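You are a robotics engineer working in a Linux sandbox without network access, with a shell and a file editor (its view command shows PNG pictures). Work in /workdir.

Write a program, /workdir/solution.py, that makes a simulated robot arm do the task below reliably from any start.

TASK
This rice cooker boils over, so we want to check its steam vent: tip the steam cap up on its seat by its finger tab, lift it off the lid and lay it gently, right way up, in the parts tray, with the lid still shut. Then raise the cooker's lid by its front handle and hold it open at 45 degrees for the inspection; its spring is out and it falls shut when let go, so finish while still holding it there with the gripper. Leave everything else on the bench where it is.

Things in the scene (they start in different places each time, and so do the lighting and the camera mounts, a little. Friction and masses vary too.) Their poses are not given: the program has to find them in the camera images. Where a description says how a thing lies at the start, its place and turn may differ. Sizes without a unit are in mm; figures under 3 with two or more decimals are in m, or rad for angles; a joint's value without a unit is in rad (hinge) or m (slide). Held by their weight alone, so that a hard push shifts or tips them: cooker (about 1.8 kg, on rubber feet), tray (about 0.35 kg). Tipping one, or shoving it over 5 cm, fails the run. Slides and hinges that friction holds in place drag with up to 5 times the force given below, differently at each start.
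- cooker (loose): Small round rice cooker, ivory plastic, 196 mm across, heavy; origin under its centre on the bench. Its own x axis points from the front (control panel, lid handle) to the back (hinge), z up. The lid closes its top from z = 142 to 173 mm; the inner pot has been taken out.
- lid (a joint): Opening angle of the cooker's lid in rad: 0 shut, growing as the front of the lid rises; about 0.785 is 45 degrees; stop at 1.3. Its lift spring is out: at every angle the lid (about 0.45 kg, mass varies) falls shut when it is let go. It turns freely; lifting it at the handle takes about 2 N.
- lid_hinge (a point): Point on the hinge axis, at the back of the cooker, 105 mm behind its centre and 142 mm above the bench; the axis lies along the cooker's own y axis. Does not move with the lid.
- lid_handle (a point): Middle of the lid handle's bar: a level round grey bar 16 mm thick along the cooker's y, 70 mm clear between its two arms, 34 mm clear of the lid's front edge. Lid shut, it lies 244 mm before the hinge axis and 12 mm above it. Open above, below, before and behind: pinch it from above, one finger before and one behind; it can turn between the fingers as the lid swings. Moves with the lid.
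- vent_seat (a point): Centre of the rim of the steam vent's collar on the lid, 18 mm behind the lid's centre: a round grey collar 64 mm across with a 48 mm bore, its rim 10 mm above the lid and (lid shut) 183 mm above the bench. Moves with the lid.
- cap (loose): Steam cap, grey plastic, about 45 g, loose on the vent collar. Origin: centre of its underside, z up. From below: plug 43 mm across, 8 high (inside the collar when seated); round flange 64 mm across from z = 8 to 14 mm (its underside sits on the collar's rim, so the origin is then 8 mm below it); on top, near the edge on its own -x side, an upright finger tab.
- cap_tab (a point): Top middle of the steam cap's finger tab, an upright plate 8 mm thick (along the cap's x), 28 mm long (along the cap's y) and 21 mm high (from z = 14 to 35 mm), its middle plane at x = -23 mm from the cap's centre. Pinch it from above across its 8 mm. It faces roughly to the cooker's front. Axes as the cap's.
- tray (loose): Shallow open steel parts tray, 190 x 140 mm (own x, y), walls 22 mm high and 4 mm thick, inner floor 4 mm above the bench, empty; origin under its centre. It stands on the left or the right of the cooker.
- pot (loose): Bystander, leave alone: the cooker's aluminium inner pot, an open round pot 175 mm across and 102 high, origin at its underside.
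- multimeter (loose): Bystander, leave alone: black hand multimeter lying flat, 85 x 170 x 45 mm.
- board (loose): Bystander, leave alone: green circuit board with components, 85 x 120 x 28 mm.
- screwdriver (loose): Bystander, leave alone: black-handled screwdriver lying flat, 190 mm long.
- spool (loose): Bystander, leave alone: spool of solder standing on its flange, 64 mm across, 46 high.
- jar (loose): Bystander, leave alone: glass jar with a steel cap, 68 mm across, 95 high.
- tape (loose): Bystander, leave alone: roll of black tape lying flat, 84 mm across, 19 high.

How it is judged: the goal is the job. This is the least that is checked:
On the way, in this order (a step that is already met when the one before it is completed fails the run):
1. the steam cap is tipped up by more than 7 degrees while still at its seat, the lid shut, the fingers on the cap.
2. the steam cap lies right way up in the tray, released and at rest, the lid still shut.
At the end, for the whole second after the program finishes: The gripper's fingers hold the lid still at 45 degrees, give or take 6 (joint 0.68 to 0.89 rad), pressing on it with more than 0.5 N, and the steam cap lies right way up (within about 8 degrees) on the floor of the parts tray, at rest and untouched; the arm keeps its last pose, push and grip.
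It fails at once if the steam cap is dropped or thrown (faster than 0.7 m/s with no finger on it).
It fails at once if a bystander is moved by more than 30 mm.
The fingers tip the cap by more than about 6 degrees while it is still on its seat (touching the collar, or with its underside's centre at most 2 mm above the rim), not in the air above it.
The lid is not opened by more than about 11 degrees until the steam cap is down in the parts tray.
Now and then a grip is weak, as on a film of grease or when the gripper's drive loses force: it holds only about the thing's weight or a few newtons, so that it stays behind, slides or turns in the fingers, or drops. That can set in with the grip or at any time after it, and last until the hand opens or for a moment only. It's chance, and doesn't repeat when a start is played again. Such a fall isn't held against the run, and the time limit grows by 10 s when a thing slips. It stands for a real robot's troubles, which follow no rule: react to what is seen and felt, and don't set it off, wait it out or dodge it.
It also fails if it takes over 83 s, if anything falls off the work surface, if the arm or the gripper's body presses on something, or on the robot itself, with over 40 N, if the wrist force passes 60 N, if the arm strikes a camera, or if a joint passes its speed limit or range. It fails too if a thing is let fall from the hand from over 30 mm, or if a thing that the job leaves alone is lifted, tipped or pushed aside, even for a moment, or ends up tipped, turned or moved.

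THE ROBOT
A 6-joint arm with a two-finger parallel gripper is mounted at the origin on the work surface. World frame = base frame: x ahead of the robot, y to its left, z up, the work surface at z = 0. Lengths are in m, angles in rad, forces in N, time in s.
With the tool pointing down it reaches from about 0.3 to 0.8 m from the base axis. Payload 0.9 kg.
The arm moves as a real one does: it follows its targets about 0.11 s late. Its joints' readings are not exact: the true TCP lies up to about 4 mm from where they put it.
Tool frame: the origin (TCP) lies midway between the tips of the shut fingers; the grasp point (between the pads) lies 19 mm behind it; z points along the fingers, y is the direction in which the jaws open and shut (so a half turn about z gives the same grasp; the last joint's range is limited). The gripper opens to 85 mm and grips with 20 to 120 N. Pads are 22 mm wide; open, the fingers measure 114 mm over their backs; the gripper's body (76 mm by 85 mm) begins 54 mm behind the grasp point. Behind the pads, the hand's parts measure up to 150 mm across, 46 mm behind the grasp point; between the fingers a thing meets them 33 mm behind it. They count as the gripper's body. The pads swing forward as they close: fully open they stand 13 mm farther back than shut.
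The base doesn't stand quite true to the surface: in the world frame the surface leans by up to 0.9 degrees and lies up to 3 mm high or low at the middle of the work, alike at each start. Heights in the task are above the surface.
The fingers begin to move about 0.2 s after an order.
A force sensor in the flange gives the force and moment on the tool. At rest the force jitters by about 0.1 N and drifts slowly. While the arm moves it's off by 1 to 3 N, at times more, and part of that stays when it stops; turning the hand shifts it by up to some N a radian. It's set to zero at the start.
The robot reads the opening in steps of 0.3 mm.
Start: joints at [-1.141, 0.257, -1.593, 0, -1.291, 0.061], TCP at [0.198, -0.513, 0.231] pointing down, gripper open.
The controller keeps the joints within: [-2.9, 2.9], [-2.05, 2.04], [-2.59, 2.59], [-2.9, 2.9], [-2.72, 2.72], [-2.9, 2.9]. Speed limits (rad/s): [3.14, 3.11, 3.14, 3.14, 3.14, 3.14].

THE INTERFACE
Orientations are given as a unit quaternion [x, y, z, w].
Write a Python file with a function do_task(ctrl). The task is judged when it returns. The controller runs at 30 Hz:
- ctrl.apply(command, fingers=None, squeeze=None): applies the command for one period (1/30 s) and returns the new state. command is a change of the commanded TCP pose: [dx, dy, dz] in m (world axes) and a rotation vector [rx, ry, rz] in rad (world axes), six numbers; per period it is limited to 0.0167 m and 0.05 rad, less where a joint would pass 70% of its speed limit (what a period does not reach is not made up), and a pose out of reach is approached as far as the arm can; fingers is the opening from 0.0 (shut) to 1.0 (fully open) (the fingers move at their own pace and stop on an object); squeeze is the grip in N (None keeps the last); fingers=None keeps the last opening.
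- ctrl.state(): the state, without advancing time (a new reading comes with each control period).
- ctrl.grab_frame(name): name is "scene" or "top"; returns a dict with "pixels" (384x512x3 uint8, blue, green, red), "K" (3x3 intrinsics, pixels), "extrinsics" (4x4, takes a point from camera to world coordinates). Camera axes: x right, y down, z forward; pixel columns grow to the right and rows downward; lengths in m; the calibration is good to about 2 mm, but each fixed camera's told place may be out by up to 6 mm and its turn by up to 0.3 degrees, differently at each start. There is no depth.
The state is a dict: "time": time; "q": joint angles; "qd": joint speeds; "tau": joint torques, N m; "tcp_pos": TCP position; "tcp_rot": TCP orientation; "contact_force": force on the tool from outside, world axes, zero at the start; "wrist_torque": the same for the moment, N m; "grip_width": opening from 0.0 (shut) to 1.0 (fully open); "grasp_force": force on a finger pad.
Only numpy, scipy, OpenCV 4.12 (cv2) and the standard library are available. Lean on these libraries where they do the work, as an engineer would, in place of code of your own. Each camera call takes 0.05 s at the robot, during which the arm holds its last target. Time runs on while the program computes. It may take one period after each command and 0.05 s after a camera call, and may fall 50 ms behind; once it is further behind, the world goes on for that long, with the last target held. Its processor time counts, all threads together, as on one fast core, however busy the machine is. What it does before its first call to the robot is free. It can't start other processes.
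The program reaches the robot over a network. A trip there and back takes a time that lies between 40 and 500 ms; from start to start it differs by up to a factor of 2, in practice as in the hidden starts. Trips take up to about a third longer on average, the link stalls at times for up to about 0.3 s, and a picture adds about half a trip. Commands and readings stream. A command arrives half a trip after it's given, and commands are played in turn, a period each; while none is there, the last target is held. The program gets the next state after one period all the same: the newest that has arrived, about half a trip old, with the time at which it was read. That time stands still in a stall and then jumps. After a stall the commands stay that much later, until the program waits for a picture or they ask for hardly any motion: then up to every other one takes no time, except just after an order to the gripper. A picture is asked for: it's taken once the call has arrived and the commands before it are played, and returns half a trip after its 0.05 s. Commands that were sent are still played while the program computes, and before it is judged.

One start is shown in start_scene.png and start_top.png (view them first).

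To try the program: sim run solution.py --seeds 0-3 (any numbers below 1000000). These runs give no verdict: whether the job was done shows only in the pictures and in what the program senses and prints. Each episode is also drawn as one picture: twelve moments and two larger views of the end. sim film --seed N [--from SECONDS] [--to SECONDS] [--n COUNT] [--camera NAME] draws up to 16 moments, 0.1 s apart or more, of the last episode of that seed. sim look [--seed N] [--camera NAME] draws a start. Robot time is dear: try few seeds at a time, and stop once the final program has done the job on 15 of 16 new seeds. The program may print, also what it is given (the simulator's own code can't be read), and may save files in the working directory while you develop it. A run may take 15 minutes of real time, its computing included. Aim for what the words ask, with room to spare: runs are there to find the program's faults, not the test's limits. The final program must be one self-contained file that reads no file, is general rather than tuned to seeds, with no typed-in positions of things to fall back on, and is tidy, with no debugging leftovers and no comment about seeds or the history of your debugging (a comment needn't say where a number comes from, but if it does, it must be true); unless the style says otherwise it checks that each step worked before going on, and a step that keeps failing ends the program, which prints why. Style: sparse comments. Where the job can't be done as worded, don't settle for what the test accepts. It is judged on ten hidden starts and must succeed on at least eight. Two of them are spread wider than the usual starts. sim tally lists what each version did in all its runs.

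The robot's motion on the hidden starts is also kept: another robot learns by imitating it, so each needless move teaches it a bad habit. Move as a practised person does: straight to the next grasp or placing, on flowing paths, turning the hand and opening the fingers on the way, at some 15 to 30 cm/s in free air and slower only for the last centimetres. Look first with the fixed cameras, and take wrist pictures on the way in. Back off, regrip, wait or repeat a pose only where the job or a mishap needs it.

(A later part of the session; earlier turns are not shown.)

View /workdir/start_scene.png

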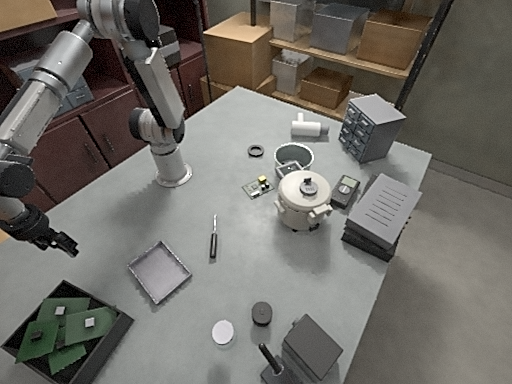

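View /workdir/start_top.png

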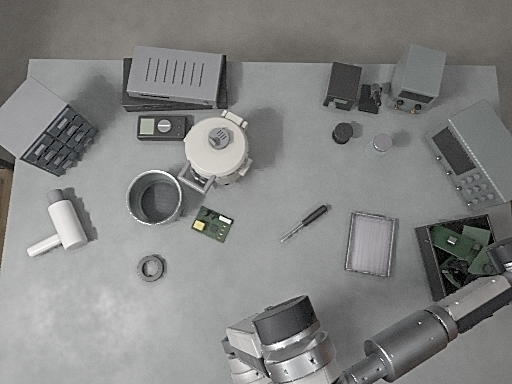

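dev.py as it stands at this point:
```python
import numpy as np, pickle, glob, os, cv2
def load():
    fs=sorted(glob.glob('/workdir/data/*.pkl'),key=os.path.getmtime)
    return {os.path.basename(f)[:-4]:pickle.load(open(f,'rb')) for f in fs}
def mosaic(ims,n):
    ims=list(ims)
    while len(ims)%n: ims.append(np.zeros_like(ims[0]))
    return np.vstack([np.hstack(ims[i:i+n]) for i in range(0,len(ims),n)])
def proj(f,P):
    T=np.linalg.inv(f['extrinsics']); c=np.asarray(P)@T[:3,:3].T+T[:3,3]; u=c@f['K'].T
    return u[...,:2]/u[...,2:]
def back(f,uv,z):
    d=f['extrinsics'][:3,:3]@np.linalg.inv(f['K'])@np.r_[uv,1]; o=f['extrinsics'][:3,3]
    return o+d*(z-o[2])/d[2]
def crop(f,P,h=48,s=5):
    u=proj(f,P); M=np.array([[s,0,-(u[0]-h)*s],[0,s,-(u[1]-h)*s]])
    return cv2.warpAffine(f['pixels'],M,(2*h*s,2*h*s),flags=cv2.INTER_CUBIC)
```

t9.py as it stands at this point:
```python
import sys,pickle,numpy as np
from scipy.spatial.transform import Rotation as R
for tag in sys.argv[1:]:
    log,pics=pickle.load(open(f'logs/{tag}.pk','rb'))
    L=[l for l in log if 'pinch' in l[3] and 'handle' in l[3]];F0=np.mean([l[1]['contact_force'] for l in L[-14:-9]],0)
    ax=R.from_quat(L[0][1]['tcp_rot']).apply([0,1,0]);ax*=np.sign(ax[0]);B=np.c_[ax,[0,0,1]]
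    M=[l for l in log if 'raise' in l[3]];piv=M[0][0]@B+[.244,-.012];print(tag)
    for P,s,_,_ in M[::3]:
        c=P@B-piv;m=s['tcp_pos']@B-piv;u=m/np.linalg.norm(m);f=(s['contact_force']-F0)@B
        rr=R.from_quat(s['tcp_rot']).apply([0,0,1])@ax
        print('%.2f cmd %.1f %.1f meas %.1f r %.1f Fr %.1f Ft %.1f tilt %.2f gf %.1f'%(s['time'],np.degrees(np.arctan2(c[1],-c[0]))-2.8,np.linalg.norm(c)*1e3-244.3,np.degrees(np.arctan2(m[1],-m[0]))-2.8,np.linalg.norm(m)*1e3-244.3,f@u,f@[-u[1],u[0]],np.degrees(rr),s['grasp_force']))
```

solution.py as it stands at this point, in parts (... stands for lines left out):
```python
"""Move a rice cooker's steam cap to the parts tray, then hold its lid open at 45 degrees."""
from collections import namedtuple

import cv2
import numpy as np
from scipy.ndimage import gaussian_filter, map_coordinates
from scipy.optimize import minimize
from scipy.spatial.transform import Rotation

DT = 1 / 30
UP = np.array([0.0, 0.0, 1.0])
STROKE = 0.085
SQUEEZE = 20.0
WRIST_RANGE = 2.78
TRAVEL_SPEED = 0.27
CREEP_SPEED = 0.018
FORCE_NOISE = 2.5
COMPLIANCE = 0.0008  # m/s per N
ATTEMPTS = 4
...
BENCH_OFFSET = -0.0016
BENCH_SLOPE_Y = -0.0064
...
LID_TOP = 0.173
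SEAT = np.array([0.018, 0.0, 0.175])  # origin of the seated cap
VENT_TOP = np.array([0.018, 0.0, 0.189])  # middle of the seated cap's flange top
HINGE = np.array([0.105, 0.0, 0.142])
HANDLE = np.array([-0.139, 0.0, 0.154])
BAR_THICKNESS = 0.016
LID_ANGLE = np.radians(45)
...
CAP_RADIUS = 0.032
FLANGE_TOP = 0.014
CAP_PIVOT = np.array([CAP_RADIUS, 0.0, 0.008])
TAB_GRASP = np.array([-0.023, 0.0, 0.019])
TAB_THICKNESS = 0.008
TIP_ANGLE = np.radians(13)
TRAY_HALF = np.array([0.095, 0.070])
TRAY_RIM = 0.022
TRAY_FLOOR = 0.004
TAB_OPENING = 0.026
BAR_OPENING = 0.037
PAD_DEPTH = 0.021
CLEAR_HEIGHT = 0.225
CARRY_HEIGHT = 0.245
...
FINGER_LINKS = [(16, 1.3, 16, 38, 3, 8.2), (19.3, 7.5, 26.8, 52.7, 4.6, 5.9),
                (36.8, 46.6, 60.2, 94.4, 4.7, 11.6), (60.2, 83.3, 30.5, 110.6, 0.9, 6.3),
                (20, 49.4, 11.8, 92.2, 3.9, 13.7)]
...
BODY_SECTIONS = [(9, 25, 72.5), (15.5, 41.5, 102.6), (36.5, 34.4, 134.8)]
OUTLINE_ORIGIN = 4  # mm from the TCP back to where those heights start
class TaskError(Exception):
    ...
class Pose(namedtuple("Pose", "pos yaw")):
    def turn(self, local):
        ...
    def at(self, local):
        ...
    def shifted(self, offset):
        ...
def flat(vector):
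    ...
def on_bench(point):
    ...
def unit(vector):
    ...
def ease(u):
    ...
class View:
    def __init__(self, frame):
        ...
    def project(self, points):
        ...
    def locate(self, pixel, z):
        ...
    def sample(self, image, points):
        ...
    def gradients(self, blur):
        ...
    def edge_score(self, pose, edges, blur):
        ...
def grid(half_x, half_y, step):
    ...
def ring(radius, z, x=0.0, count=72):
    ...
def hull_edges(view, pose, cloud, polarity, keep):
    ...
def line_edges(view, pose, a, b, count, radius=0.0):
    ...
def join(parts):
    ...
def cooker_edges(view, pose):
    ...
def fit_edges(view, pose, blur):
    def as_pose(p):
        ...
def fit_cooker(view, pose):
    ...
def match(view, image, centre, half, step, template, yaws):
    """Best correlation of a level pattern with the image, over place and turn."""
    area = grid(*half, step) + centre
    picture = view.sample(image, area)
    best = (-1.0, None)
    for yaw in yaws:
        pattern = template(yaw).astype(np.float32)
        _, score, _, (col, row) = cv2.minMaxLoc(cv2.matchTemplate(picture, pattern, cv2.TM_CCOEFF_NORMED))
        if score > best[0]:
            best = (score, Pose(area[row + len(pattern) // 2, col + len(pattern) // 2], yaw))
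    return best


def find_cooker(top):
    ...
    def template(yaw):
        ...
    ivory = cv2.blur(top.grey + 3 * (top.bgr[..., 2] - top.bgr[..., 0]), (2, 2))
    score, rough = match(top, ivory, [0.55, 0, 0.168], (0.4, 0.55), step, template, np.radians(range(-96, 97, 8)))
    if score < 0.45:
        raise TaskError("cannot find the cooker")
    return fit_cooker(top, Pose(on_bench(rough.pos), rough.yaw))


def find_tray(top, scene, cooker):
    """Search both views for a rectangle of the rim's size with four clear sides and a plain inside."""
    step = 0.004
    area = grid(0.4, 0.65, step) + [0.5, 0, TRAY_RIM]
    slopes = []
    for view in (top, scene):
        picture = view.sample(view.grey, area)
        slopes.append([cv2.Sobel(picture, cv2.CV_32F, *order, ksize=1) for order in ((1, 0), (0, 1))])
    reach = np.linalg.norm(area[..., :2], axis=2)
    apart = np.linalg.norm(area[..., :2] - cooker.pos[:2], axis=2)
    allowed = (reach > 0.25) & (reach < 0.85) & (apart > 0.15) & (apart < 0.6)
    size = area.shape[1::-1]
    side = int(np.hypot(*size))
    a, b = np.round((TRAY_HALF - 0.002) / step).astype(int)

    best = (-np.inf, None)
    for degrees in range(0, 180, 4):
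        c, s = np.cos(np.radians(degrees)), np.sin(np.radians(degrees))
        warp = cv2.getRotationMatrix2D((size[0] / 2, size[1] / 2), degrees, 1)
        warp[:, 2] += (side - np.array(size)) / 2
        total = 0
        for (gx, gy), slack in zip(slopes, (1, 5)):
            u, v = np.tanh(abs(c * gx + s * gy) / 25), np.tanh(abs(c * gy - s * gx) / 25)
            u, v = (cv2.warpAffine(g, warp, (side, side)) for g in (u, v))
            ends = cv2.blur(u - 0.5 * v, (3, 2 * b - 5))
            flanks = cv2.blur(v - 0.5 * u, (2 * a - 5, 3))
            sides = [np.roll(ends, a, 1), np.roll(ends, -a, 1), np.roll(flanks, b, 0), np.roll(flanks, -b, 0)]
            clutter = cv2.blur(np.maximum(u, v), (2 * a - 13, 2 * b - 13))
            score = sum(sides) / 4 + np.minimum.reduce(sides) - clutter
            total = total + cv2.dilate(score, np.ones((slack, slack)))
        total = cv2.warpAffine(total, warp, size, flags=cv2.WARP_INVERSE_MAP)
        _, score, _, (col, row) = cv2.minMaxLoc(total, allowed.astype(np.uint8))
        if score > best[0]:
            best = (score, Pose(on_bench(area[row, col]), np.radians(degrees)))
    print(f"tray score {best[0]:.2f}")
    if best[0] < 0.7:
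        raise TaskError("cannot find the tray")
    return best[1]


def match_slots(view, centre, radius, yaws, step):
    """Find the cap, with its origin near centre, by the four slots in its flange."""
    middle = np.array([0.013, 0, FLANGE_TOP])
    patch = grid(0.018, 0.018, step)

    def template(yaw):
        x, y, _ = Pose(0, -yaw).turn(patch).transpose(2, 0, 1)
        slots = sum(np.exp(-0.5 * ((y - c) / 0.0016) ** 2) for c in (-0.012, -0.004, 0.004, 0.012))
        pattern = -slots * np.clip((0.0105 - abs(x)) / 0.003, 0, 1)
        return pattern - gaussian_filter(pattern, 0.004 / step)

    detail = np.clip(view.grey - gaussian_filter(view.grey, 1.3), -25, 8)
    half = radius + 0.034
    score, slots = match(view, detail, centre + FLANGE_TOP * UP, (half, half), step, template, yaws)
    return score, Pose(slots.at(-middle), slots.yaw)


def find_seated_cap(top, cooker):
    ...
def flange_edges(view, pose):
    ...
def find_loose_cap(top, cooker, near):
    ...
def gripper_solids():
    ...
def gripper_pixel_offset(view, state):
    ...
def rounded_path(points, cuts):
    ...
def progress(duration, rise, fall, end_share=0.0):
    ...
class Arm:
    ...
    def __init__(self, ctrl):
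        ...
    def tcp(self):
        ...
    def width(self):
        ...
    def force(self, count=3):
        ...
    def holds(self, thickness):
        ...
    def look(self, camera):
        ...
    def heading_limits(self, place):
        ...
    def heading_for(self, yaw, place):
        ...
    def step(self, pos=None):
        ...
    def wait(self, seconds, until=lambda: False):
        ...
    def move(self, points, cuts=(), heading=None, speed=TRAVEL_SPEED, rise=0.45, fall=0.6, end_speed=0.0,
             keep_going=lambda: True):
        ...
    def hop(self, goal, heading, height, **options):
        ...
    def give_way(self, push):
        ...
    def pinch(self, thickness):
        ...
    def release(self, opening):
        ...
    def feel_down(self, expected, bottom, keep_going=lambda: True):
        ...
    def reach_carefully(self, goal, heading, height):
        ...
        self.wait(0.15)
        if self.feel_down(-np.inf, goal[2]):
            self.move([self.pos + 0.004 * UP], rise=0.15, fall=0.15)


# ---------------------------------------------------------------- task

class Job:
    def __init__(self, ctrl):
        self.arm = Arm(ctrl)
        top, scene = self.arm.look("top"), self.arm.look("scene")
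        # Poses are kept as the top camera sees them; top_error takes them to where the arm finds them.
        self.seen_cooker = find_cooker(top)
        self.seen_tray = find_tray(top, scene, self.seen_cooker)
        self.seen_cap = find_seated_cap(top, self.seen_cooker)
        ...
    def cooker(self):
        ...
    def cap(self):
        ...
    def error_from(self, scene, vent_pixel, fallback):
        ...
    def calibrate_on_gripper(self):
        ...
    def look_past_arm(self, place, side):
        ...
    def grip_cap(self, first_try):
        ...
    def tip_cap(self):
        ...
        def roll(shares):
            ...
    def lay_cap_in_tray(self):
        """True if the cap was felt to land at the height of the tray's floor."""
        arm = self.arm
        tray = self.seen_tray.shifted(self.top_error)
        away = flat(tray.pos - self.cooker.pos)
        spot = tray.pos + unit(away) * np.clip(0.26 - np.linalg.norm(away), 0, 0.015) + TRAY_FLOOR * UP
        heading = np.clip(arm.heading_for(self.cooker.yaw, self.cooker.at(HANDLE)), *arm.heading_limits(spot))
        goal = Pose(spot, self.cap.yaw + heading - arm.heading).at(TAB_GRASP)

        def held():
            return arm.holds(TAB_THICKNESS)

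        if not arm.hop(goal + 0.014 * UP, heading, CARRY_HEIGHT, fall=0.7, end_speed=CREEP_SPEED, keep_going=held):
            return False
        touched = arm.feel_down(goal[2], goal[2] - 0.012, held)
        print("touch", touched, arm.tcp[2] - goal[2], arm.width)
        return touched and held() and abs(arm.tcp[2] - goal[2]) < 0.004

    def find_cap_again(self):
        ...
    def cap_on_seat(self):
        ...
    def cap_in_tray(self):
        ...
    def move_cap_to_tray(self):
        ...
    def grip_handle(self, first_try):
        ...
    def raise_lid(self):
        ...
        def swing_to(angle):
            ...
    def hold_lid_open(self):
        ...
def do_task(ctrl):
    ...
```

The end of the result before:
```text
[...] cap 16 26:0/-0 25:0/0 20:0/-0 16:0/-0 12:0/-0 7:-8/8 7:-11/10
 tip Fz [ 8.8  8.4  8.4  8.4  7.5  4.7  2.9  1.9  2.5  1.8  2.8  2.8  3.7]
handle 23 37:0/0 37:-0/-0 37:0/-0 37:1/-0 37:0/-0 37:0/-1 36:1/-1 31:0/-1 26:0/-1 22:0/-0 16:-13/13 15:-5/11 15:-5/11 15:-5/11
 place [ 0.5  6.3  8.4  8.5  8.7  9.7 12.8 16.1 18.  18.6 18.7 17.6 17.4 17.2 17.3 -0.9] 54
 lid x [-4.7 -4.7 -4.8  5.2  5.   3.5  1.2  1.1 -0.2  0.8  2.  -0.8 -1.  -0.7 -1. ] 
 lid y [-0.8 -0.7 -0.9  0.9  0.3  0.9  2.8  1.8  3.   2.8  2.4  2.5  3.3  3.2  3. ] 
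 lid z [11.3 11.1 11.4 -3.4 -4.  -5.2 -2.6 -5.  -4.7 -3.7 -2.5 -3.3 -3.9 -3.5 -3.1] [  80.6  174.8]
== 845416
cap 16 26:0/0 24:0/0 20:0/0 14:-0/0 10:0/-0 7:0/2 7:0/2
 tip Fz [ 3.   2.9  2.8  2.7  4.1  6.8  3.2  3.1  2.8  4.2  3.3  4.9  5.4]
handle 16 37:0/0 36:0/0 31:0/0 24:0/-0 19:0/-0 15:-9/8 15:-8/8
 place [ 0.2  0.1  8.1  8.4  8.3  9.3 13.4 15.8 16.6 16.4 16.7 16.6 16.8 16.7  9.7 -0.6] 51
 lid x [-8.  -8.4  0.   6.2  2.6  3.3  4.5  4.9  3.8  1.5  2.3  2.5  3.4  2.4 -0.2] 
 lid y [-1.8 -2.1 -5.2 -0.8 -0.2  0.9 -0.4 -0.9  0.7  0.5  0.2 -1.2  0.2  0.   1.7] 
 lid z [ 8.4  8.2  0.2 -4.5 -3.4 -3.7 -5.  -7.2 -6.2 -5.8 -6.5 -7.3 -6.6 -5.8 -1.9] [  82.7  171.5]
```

```bash
cd /workdir; cat > t10.py <<'E'
from dev import *
import solution as S,sys,re,inspect
src=inspect.getsource(S.find_tray).replace("    size = area","    if ex is not None: allowed&=np.linalg.norm(area[...,:2]-ex[:2],axis=2)>.04\n    size = area").replace("cooker):","cooker,ex=None):").replace("    print(","    return best\n    print(")
exec(src.replace("def find_tray","def ft"),S.__dict__)
ims=[]
for p in sorted(glob.glob('logs/*.pk'),key=os.path.getmtime):
    log,pics=pickle.load(open(p,'rb'));top,sc=S.View(pics[0][1]),S.View(pics[1][1]);c=S.find_cooker(top)
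    a=S.ft(top,sc,c);b=S.ft(top,sc,c,a[1].pos);print(p,round(a[0],2),a[1].pos.round(2),round(b[0],2),b[1].pos.round(2),'cooker',c.pos.round(2))
    if a[0]<1.6: ims+=[crop(pics[i][1],a[1].pos,60,4) for i in(0,1)]
cv2.imwrite('a.png',mosaic(ims,4))
cv2.imwrite('b.png',mosaic([cv2.imread(f)[675:] for f in sorted(glob.glob('pics/film_28_*'))],2))
E
python3 t10.py
```

View /workdir/a.png

View /workdir/b.png

```text
logs/483377.pk 1.93 [ 0.43 -0.32  0.  ] 0.55 [ 0.71  0.31 -0.  ] cooker [ 0.56 -0.14 -0.  ]
logs/871687.pk 1.77 [ 0.38 -0.28  0.  ] 0.61 [ 0.4  -0.31  0.  ] cooker [ 0.58 -0.11 -0.  ]
logs/729554.pk 2.18 [ 0.38  0.31 -0.  ] 0.75 [ 0.42  0.31 -0.  ] cooker [ 0.58  0.04 -0.  ]
logs/174509.pk 2.12 [ 0.55 -0.38  0.  ] 0.63 [ 0.57 -0.42  0.  ] cooker [ 0.6  -0.12 -0.  ]
logs/834634.pk 1.83 [ 0.5   0.24 -0.  ] 0.66 [ 0.54  0.24 -0.  ] cooker [ 0.58 -0.06 -0.  ]
logs/442533.pk 2.09 [ 0.38 -0.3   0.  ] 0.63 [ 0.7   0.36 -0.  ] cooker [ 0.6  -0.14 -0.  ]
logs/925474.pk 1.85 [ 0.44 -0.32  0.  ] 0.62 [ 0.48 -0.31  0.  ] cooker [ 0.59  0.01 -0.  ]
logs/411628.pk 1.67 [ 0.45  0.42 -0.  ] 0.66 [ 0.46 -0.32  0.  ] cooker [ 0.58 -0.03 -0.  ]
logs/726258.pk 1.92 [ 0.52 -0.33  0.  ] 0.76 [ 0.56 -0.32  0.  ] cooker [ 0.52  0.15 -0.  ]
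logs/689394.pk 0.93 [ 0.47  0.29 -0.  ] 0.56 [ 0.45 -0.38  0.  ] cooker [ 0.58  0.11 -0.  ]
logs/765426.pk 1.84 [ 0.3  -0.38  0.  ] 0.55 [ 0.36  0.43 -0.  ] cooker [ 0.58  0.02 -0.  ]
logs/408641.pk 1.99 [ 0.53  0.43 -0.  ] 0.73 [ 0.7   0.48 -0.  ] cooker [ 0.59  0.04 -0.  ]
logs/424091.pk 1.51 [ 0.37  0.3  -0.  ] 0.53 [ 0.47 -0.32  0.  ] cooker [ 0.63  0.02 -0.  ]
logs/845416.pk 0.99 [ 0.46  0.31 -0.  ] 0.58 [ 0.64 -0.47  0.  ] cooker [ 0.55  0.11 -0.  ]
logs/157264.pk 2.05 [ 0.4   0.36 -0.  ] 0.65 [ 0.41  0.32 -0.  ] cooker [ 0.59  0.06 -0.  ]
```

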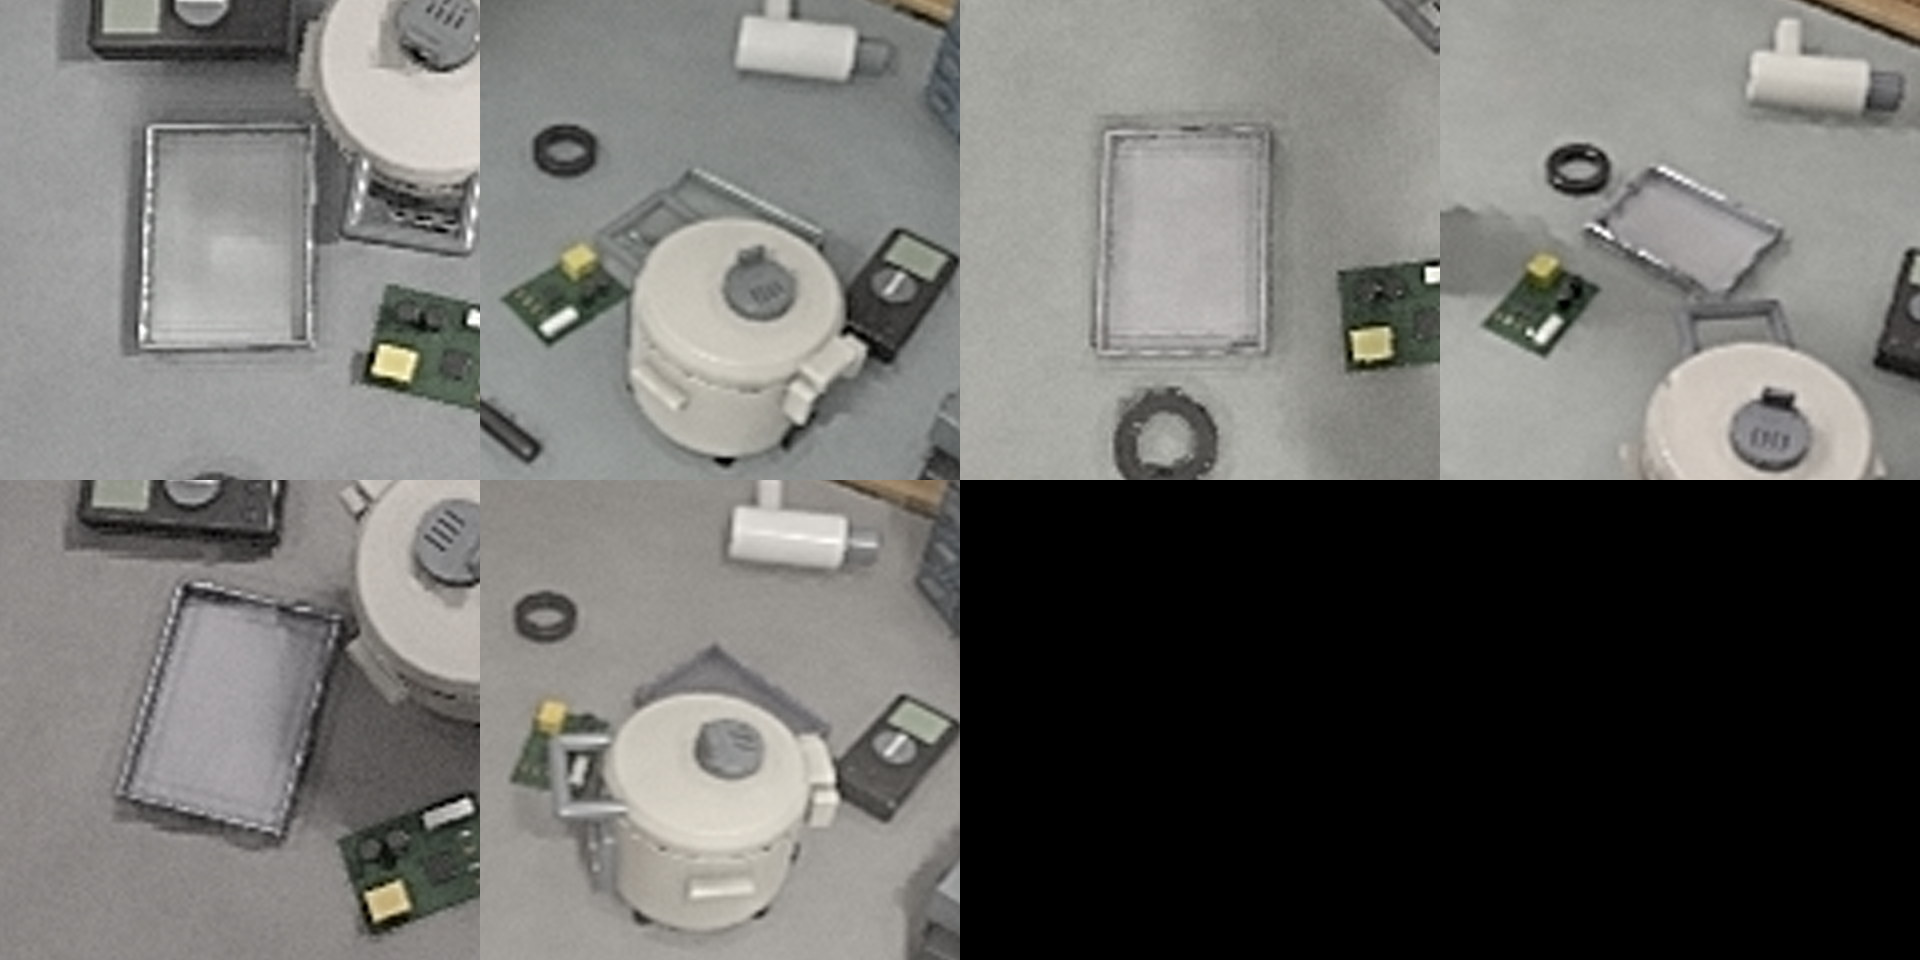

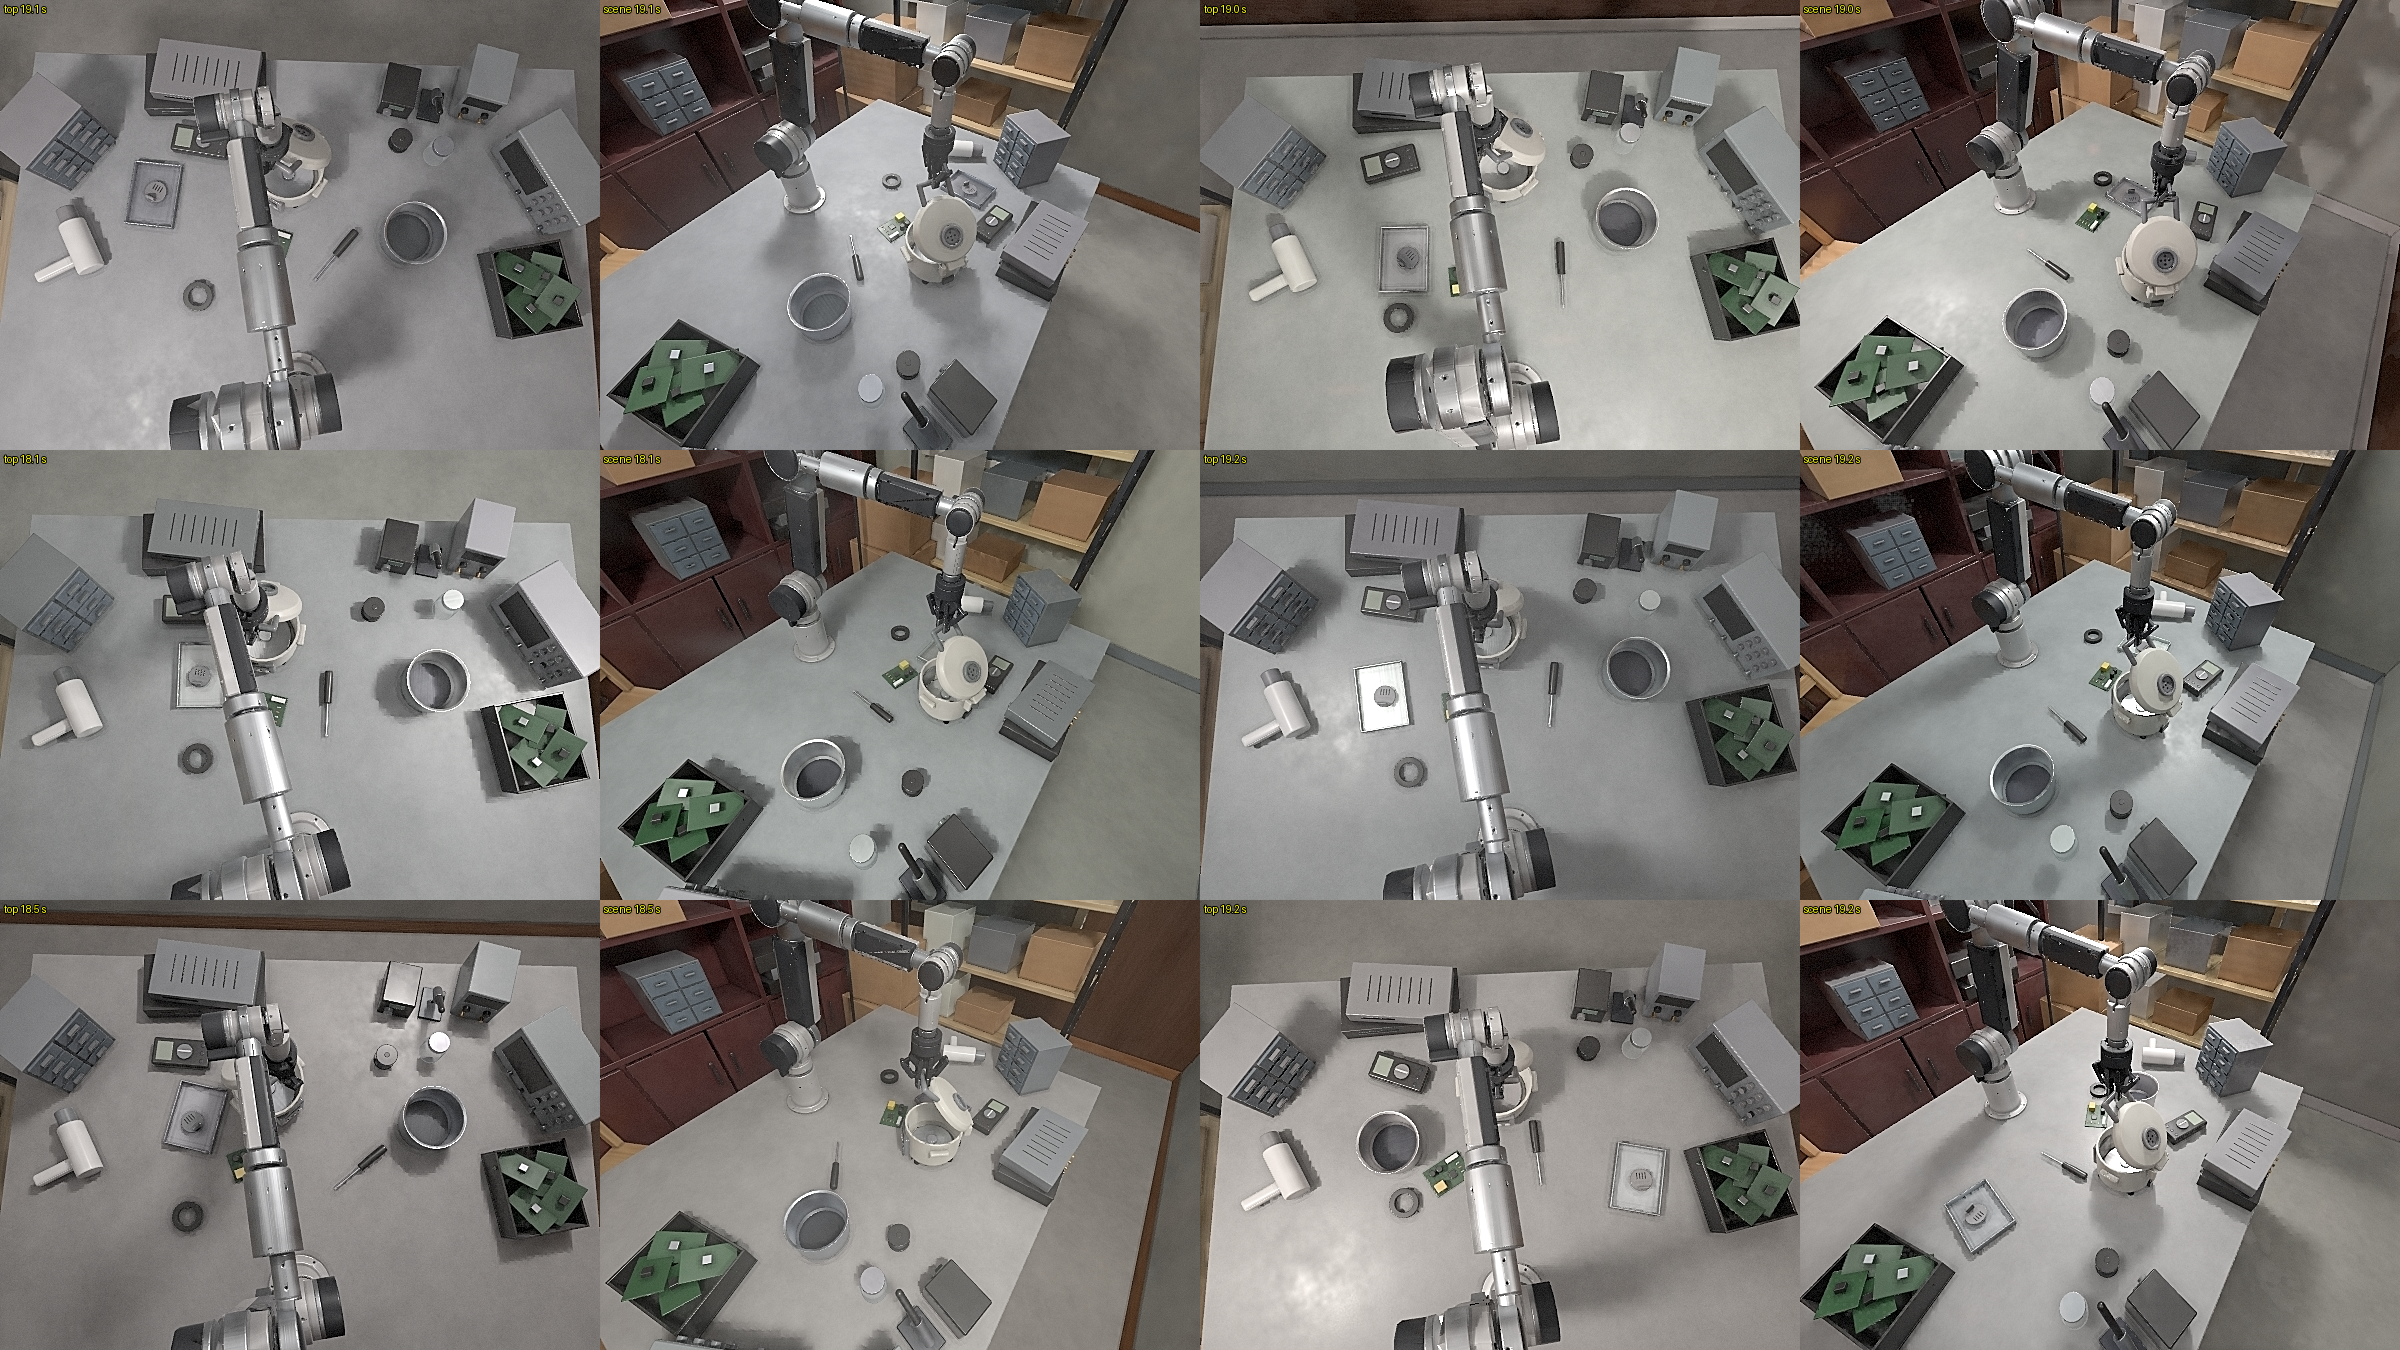

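```bash
cd /workdir; python3 - <<'E'
s=open('solution.py').read()
def rep(a,b):
    global s
    assert a in s,a
    s=s.replace(a,b)
def cut(a,b,new):
    global s
    i=s.index(a);j=s.index(b,i) if b else len(s);s=s[:i]+new+s[j:]
cut("def find_tray","def match_slots",'''def rim_scores(slopes, degrees, step):
    """How well each place suits a tray at this turn: four clear sides round a plain inside."""
    gx, gy = slopes
    size = gx.shape[::-1]
    side = int(np.hypot(*size))
    warp = cv2.getRotationMatrix2D((size[0] / 2, size[1] / 2), degrees, 1)
    warp[:, 2] += (side - np.array(size)) / 2
    c, s = float(np.cos(np.radians(degrees))), float(np.sin(np.radians(degrees)))
    u, v = (cv2.warpAffine(np.tanh(abs(g) / 25), warp, (side, side)) for g in (c * gx + s * gy, c * gy - s * gx))
    a, b = np.round((TRAY_HALF - 0.002) / step).astype(int)
    ends = cv2.blur(u - 0.5 * v, (3, 2 * b - 5))
    flanks = cv2.blur(v - 0.5 * u, (2 * a - 5, 3))
    sides = [np.roll(ends, a, 1), np.roll(ends, -a, 1), np.roll(flanks, b, 0), np.roll(flanks, -b, 0)]
    clutter = cv2.blur(np.maximum(u, v), (2 * a - 13, 2 * b - 13))
    scores = sum(sides) / 4 + np.minimum.reduce(sides) - clutter
    return cv2.warpAffine(scores, warp, size, flags=cv2.WARP_INVERSE_MAP)


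def find_tray(top, scene, cooker):
    step = 0.004
    area = grid(0.4, 0.65, step) + [0.5, 0, TRAY_RIM]
    top_slopes, scene_slopes = ([cv2.Sobel(view.sample(view.grey, area), cv2.CV_32F, *order, ksize=1)
                                 for order in ((1, 0), (0, 1))] for view in (top, scene))
    reach = np.linalg.norm(area[..., :2], axis=2)
    apart = np.linalg.norm(area[..., :2] - cooker.pos[:2], axis=2)
    allowed = ((reach > 0.25) & (reach < 0.85) & (apart > 0.15) & (apart < 0.75)).astype(np.uint8)

    # Behind the cooker the scene camera has no say.
    outline = scene.project(cooker.at(np.vstack([ring(0.1, 0), ring(0.1, LID_TOP)])))
    hidden = cv2.fillConvexPoly(np.zeros_like(scene.grey), cv2.convexHull(outline.astype(np.int32)), 1)
    weight = 0.5 * np.clip(1 - 4 * cv2.blur(scene.sample(hidden, area), (45, 45)), 0, 1)

    best = (-np.inf, None)
    for degrees in range(0, 180, 4):
        in_scene = cv2.dilate(rim_scores(scene_slopes, degrees, step), np.ones((5, 5)))
        scores = (1 - weight) * rim_scores(top_slopes, degrees, step) + weight * in_scene
        _, score, _, (col, row) = cv2.minMaxLoc(scores, allowed)
        if score > best[0]:
            best = (score, Pose(on_bench(area[row, col]), np.radians(degrees)))
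    print(f"tray score {best[0]:.2f}")
    if best[0] < 0.35:
        raise TaskError("cannot find the tray")
    return best[1]


''')
cut("        tray = self.seen_tray.shifted","        def held",'''        tray = self.seen_tray.shifted(self.top_error)
        heading = np.clip(arm.heading_for(self.cooker.yaw, self.cooker.at(HANDLE)), *arm.heading_limits(tray.pos))
        goal = spot_in_tray(tray, self.cooker, self.cap.yaw + heading - arm.heading).at(TAB_GRASP)

''')
rep('''class Job:
''','''def spot_in_tray(tray, cooker, yaw):
    """The cap's pose nearest the tray's middle at which the cap and the hand stay well clear of the cooker."""
    obstacles = cooker.at(np.vstack([ring(0.115, 0), np.linspace((-0.147, -0.05, 0), (-0.147, 0.05, 0), 11)]))
    hand = flat(TAB_GRASP)
    discs = Pose(0, yaw).turn([(0, 0, 0), hand, hand + (0.06, 0, 0), hand - (0.06, 0, 0)])
    radii = np.array([CAP_RADIUS, 0.045, 0.018, 0.018])

    def cost(spot):
        clearance = (cdist(spot + discs, obstacles).min(axis=1) - radii).min()
        return np.linalg.norm(spot - tray.pos) + 10 * max(0.04 - clearance, 0)

    spots = tray.at(grid(0.04, 0.016, 0.004).reshape(-1, 3))
    return Pose(min(spots, key=cost) + TRAY_FLOOR * UP, yaw)


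class Job:
''')
rep("from scipy.spatial.transform","from scipy.spatial.distance import cdist\nfrom scipy.spatial.transform")
open('solution.py','w').write(s)
t=open('t10.py').read().replace('.replace("    size = area","    if ex is not None: allowed&=np.linalg.norm(area[...,:2]-ex[:2],axis=2)>.04\\n    size = area")','.replace("    # Behind","    if ex is not None: allowed&=np.linalg.norm(area[...,:2]-ex[:2],axis=2)>.07\\n    # Behind")').replace("'cooker',c.pos.round(2))","'cooker',c.pos.round(2),(S.spot_in_tray(a[1],c,c.yaw).pos-a[1].pos).round(3))")
open('t10.py','w').write(t)
E
python3 t10.py
cat > probe2.py <<'E'
import sys;sys.path.insert(0,'/workdir')
import numpy as np, solution as S, logrun
op=S.Job.raise_lid
def f(j):
    r=op(j);a=j.arm;u=j.cooker.turn([-.67,0,.74]);t=j.cooker.turn([.74,0,.67]);p=a.tcp
    for d in [1]*7+[-1]*7:
        for i in range(8): a.step(a.pos+u*d*.001/8)
        F=a.force(3)-a.rest;print('%.1f Fr %.1f Ft %.1f'%((a.tcp-p)@u*1e3,F@u,F@t),end=' | ')
    return r
S.Job.raise_lid=f
do_task=logrun.do_task
E
sim run probe2.py --seeds 12
```

```text
logs/483377.pk 0.96 [ 0.43 -0.32  0.  ] 0.28 [ 0.71  0.31 -0.  ] cooker [ 0.56 -0.14 -0.  ] [0.    0.    0.004]
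logs/871687.pk 0.88 [ 0.38 -0.28  0.  ] 0.29 [ 0.57 -0.29  0.  ] cooker [ 0.58 -0.11 -0.  ] [0.    0.    0.004]
logs/729554.pk 1.11 [ 0.38  0.31 -0.  ] 0.35 [ 0.45 -0.32  0.  ] cooker [ 0.58  0.04 -0.  ] [0.    0.    0.004]
logs/174509.pk 1.06 [ 0.55 -0.38  0.  ] 0.31 [ 0.5  -0.23 -0.  ] cooker [ 0.6  -0.12 -0.  ] [0.    0.    0.004]
logs/834634.pk 0.91 [ 0.5   0.24 -0.  ] 0.31 [ 0.39 -0.33  0.  ] cooker [ 0.58 -0.06 -0.  ] [0.    0.    0.004]
logs/442533.pk 1.04 [ 0.38 -0.3   0.  ] 0.31 [ 0.7   0.36 -0.  ] cooker [ 0.6  -0.14 -0.  ] [0.    0.    0.004]
logs/925474.pk 0.92 [ 0.44 -0.32  0.  ] 0.31 [ 0.39 -0.04 -0.  ] cooker [ 0.59  0.01 -0.  ] [0.    0.    0.004]
logs/411628.pk 0.84 [ 0.45  0.42 -0.  ] 0.33 [ 0.46 -0.32  0.  ] cooker [ 0.58 -0.03 -0.  ] [0.    0.    0.004]
logs/726258.pk 0.96 [ 0.52 -0.33  0.  ] 0.4 [ 0.44  0.4  -0.  ] cooker [ 0.52  0.15 -0.  ] [0.    0.    0.004]
logs/689394.pk 0.94 [ 0.46  0.29 -0.  ] 0.31 [ 0.63  0.32 -0.  ] cooker [ 0.58  0.11 -0.  ] [0.    0.    0.004]
logs/765426.pk 0.92 [ 0.3  -0.38  0.  ] 0.3 [ 0.44  0.32 -0.  ] cooker [ 0.58  0.02 -0.  ] [0.    0.    0.004]
logs/408641.pk 0.99 [ 0.53  0.43 -0.  ] 0.37 [ 0.7   0.48 -0.  ] cooker [ 0.59  0.04 -0.  ] [0.    0.    0.004]
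logs/424091.pk 0.75 [ 0.37  0.3  -0.  ] 0.31 [ 0.69  0.21 -0.  ] cooker [ 0.63  0.02 -0.  ] [0.    0.    0.004]
logs/845416.pk 0.97 [ 0.46  0.31 -0.  ] 0.29 [ 0.64 -0.47  0.  ] cooker [ 0.55  0.11 -0.  ] [0.    0.    0.004]
logs/157264.pk 1.03 [ 0.4   0.36 -0.  ] 0.32 [ 0.47 -0.36  0.  ] cooker [ 0.59  0.06 -0.  ] [0.    0.    0.004]
seed 12: ran (21.77 s, 0.61 s of it while the program computed)
  peaks (forces smoothed over 0.04 s; joint_speed as a share of its limit): {'wrist_N': 16.68, 'joint_speed': 0.34}
  printed:
    tray score 0.94
    cap score 0.64
    hand score 0.38 [0.   0.75]
    top error [ 0.0025 -0.0032  0.    ]
    touch True 3.457262698315991e-05 0.007375292740046838
    0.0 Fr -0.4 Ft -2.6 | 0.1 Fr -2.5 Ft -2.7 | 0.5 Fr -5.0 Ft -3.4 | 2.5 Fr -7.1 Ft -2.4 | 4.0 Fr -7.0 Ft -2.6 | 5.1 Fr -7.2 Ft -2.7 | 6.1 Fr -6.9 Ft -2.2 | 6.8 Fr -7.4 Ft -1.6 | 6.8 Fr -7.4 Ft -1.5 | 6.5 Fr -6.7 Ft -1.0 | 4.2 Fr -6.8 Ft -1.7 | 2.7 Fr -7.1 Ft -1.1 | 1.7 Fr -6.5 Ft -2.0 | 0.8 Fr -6.6 Ft -1.3 | The steam cap is in the tray and the lid is held open.
    tag 689394
seed 12 drawn, picture: /workdir/pics/film_29_12.png
1 run
```

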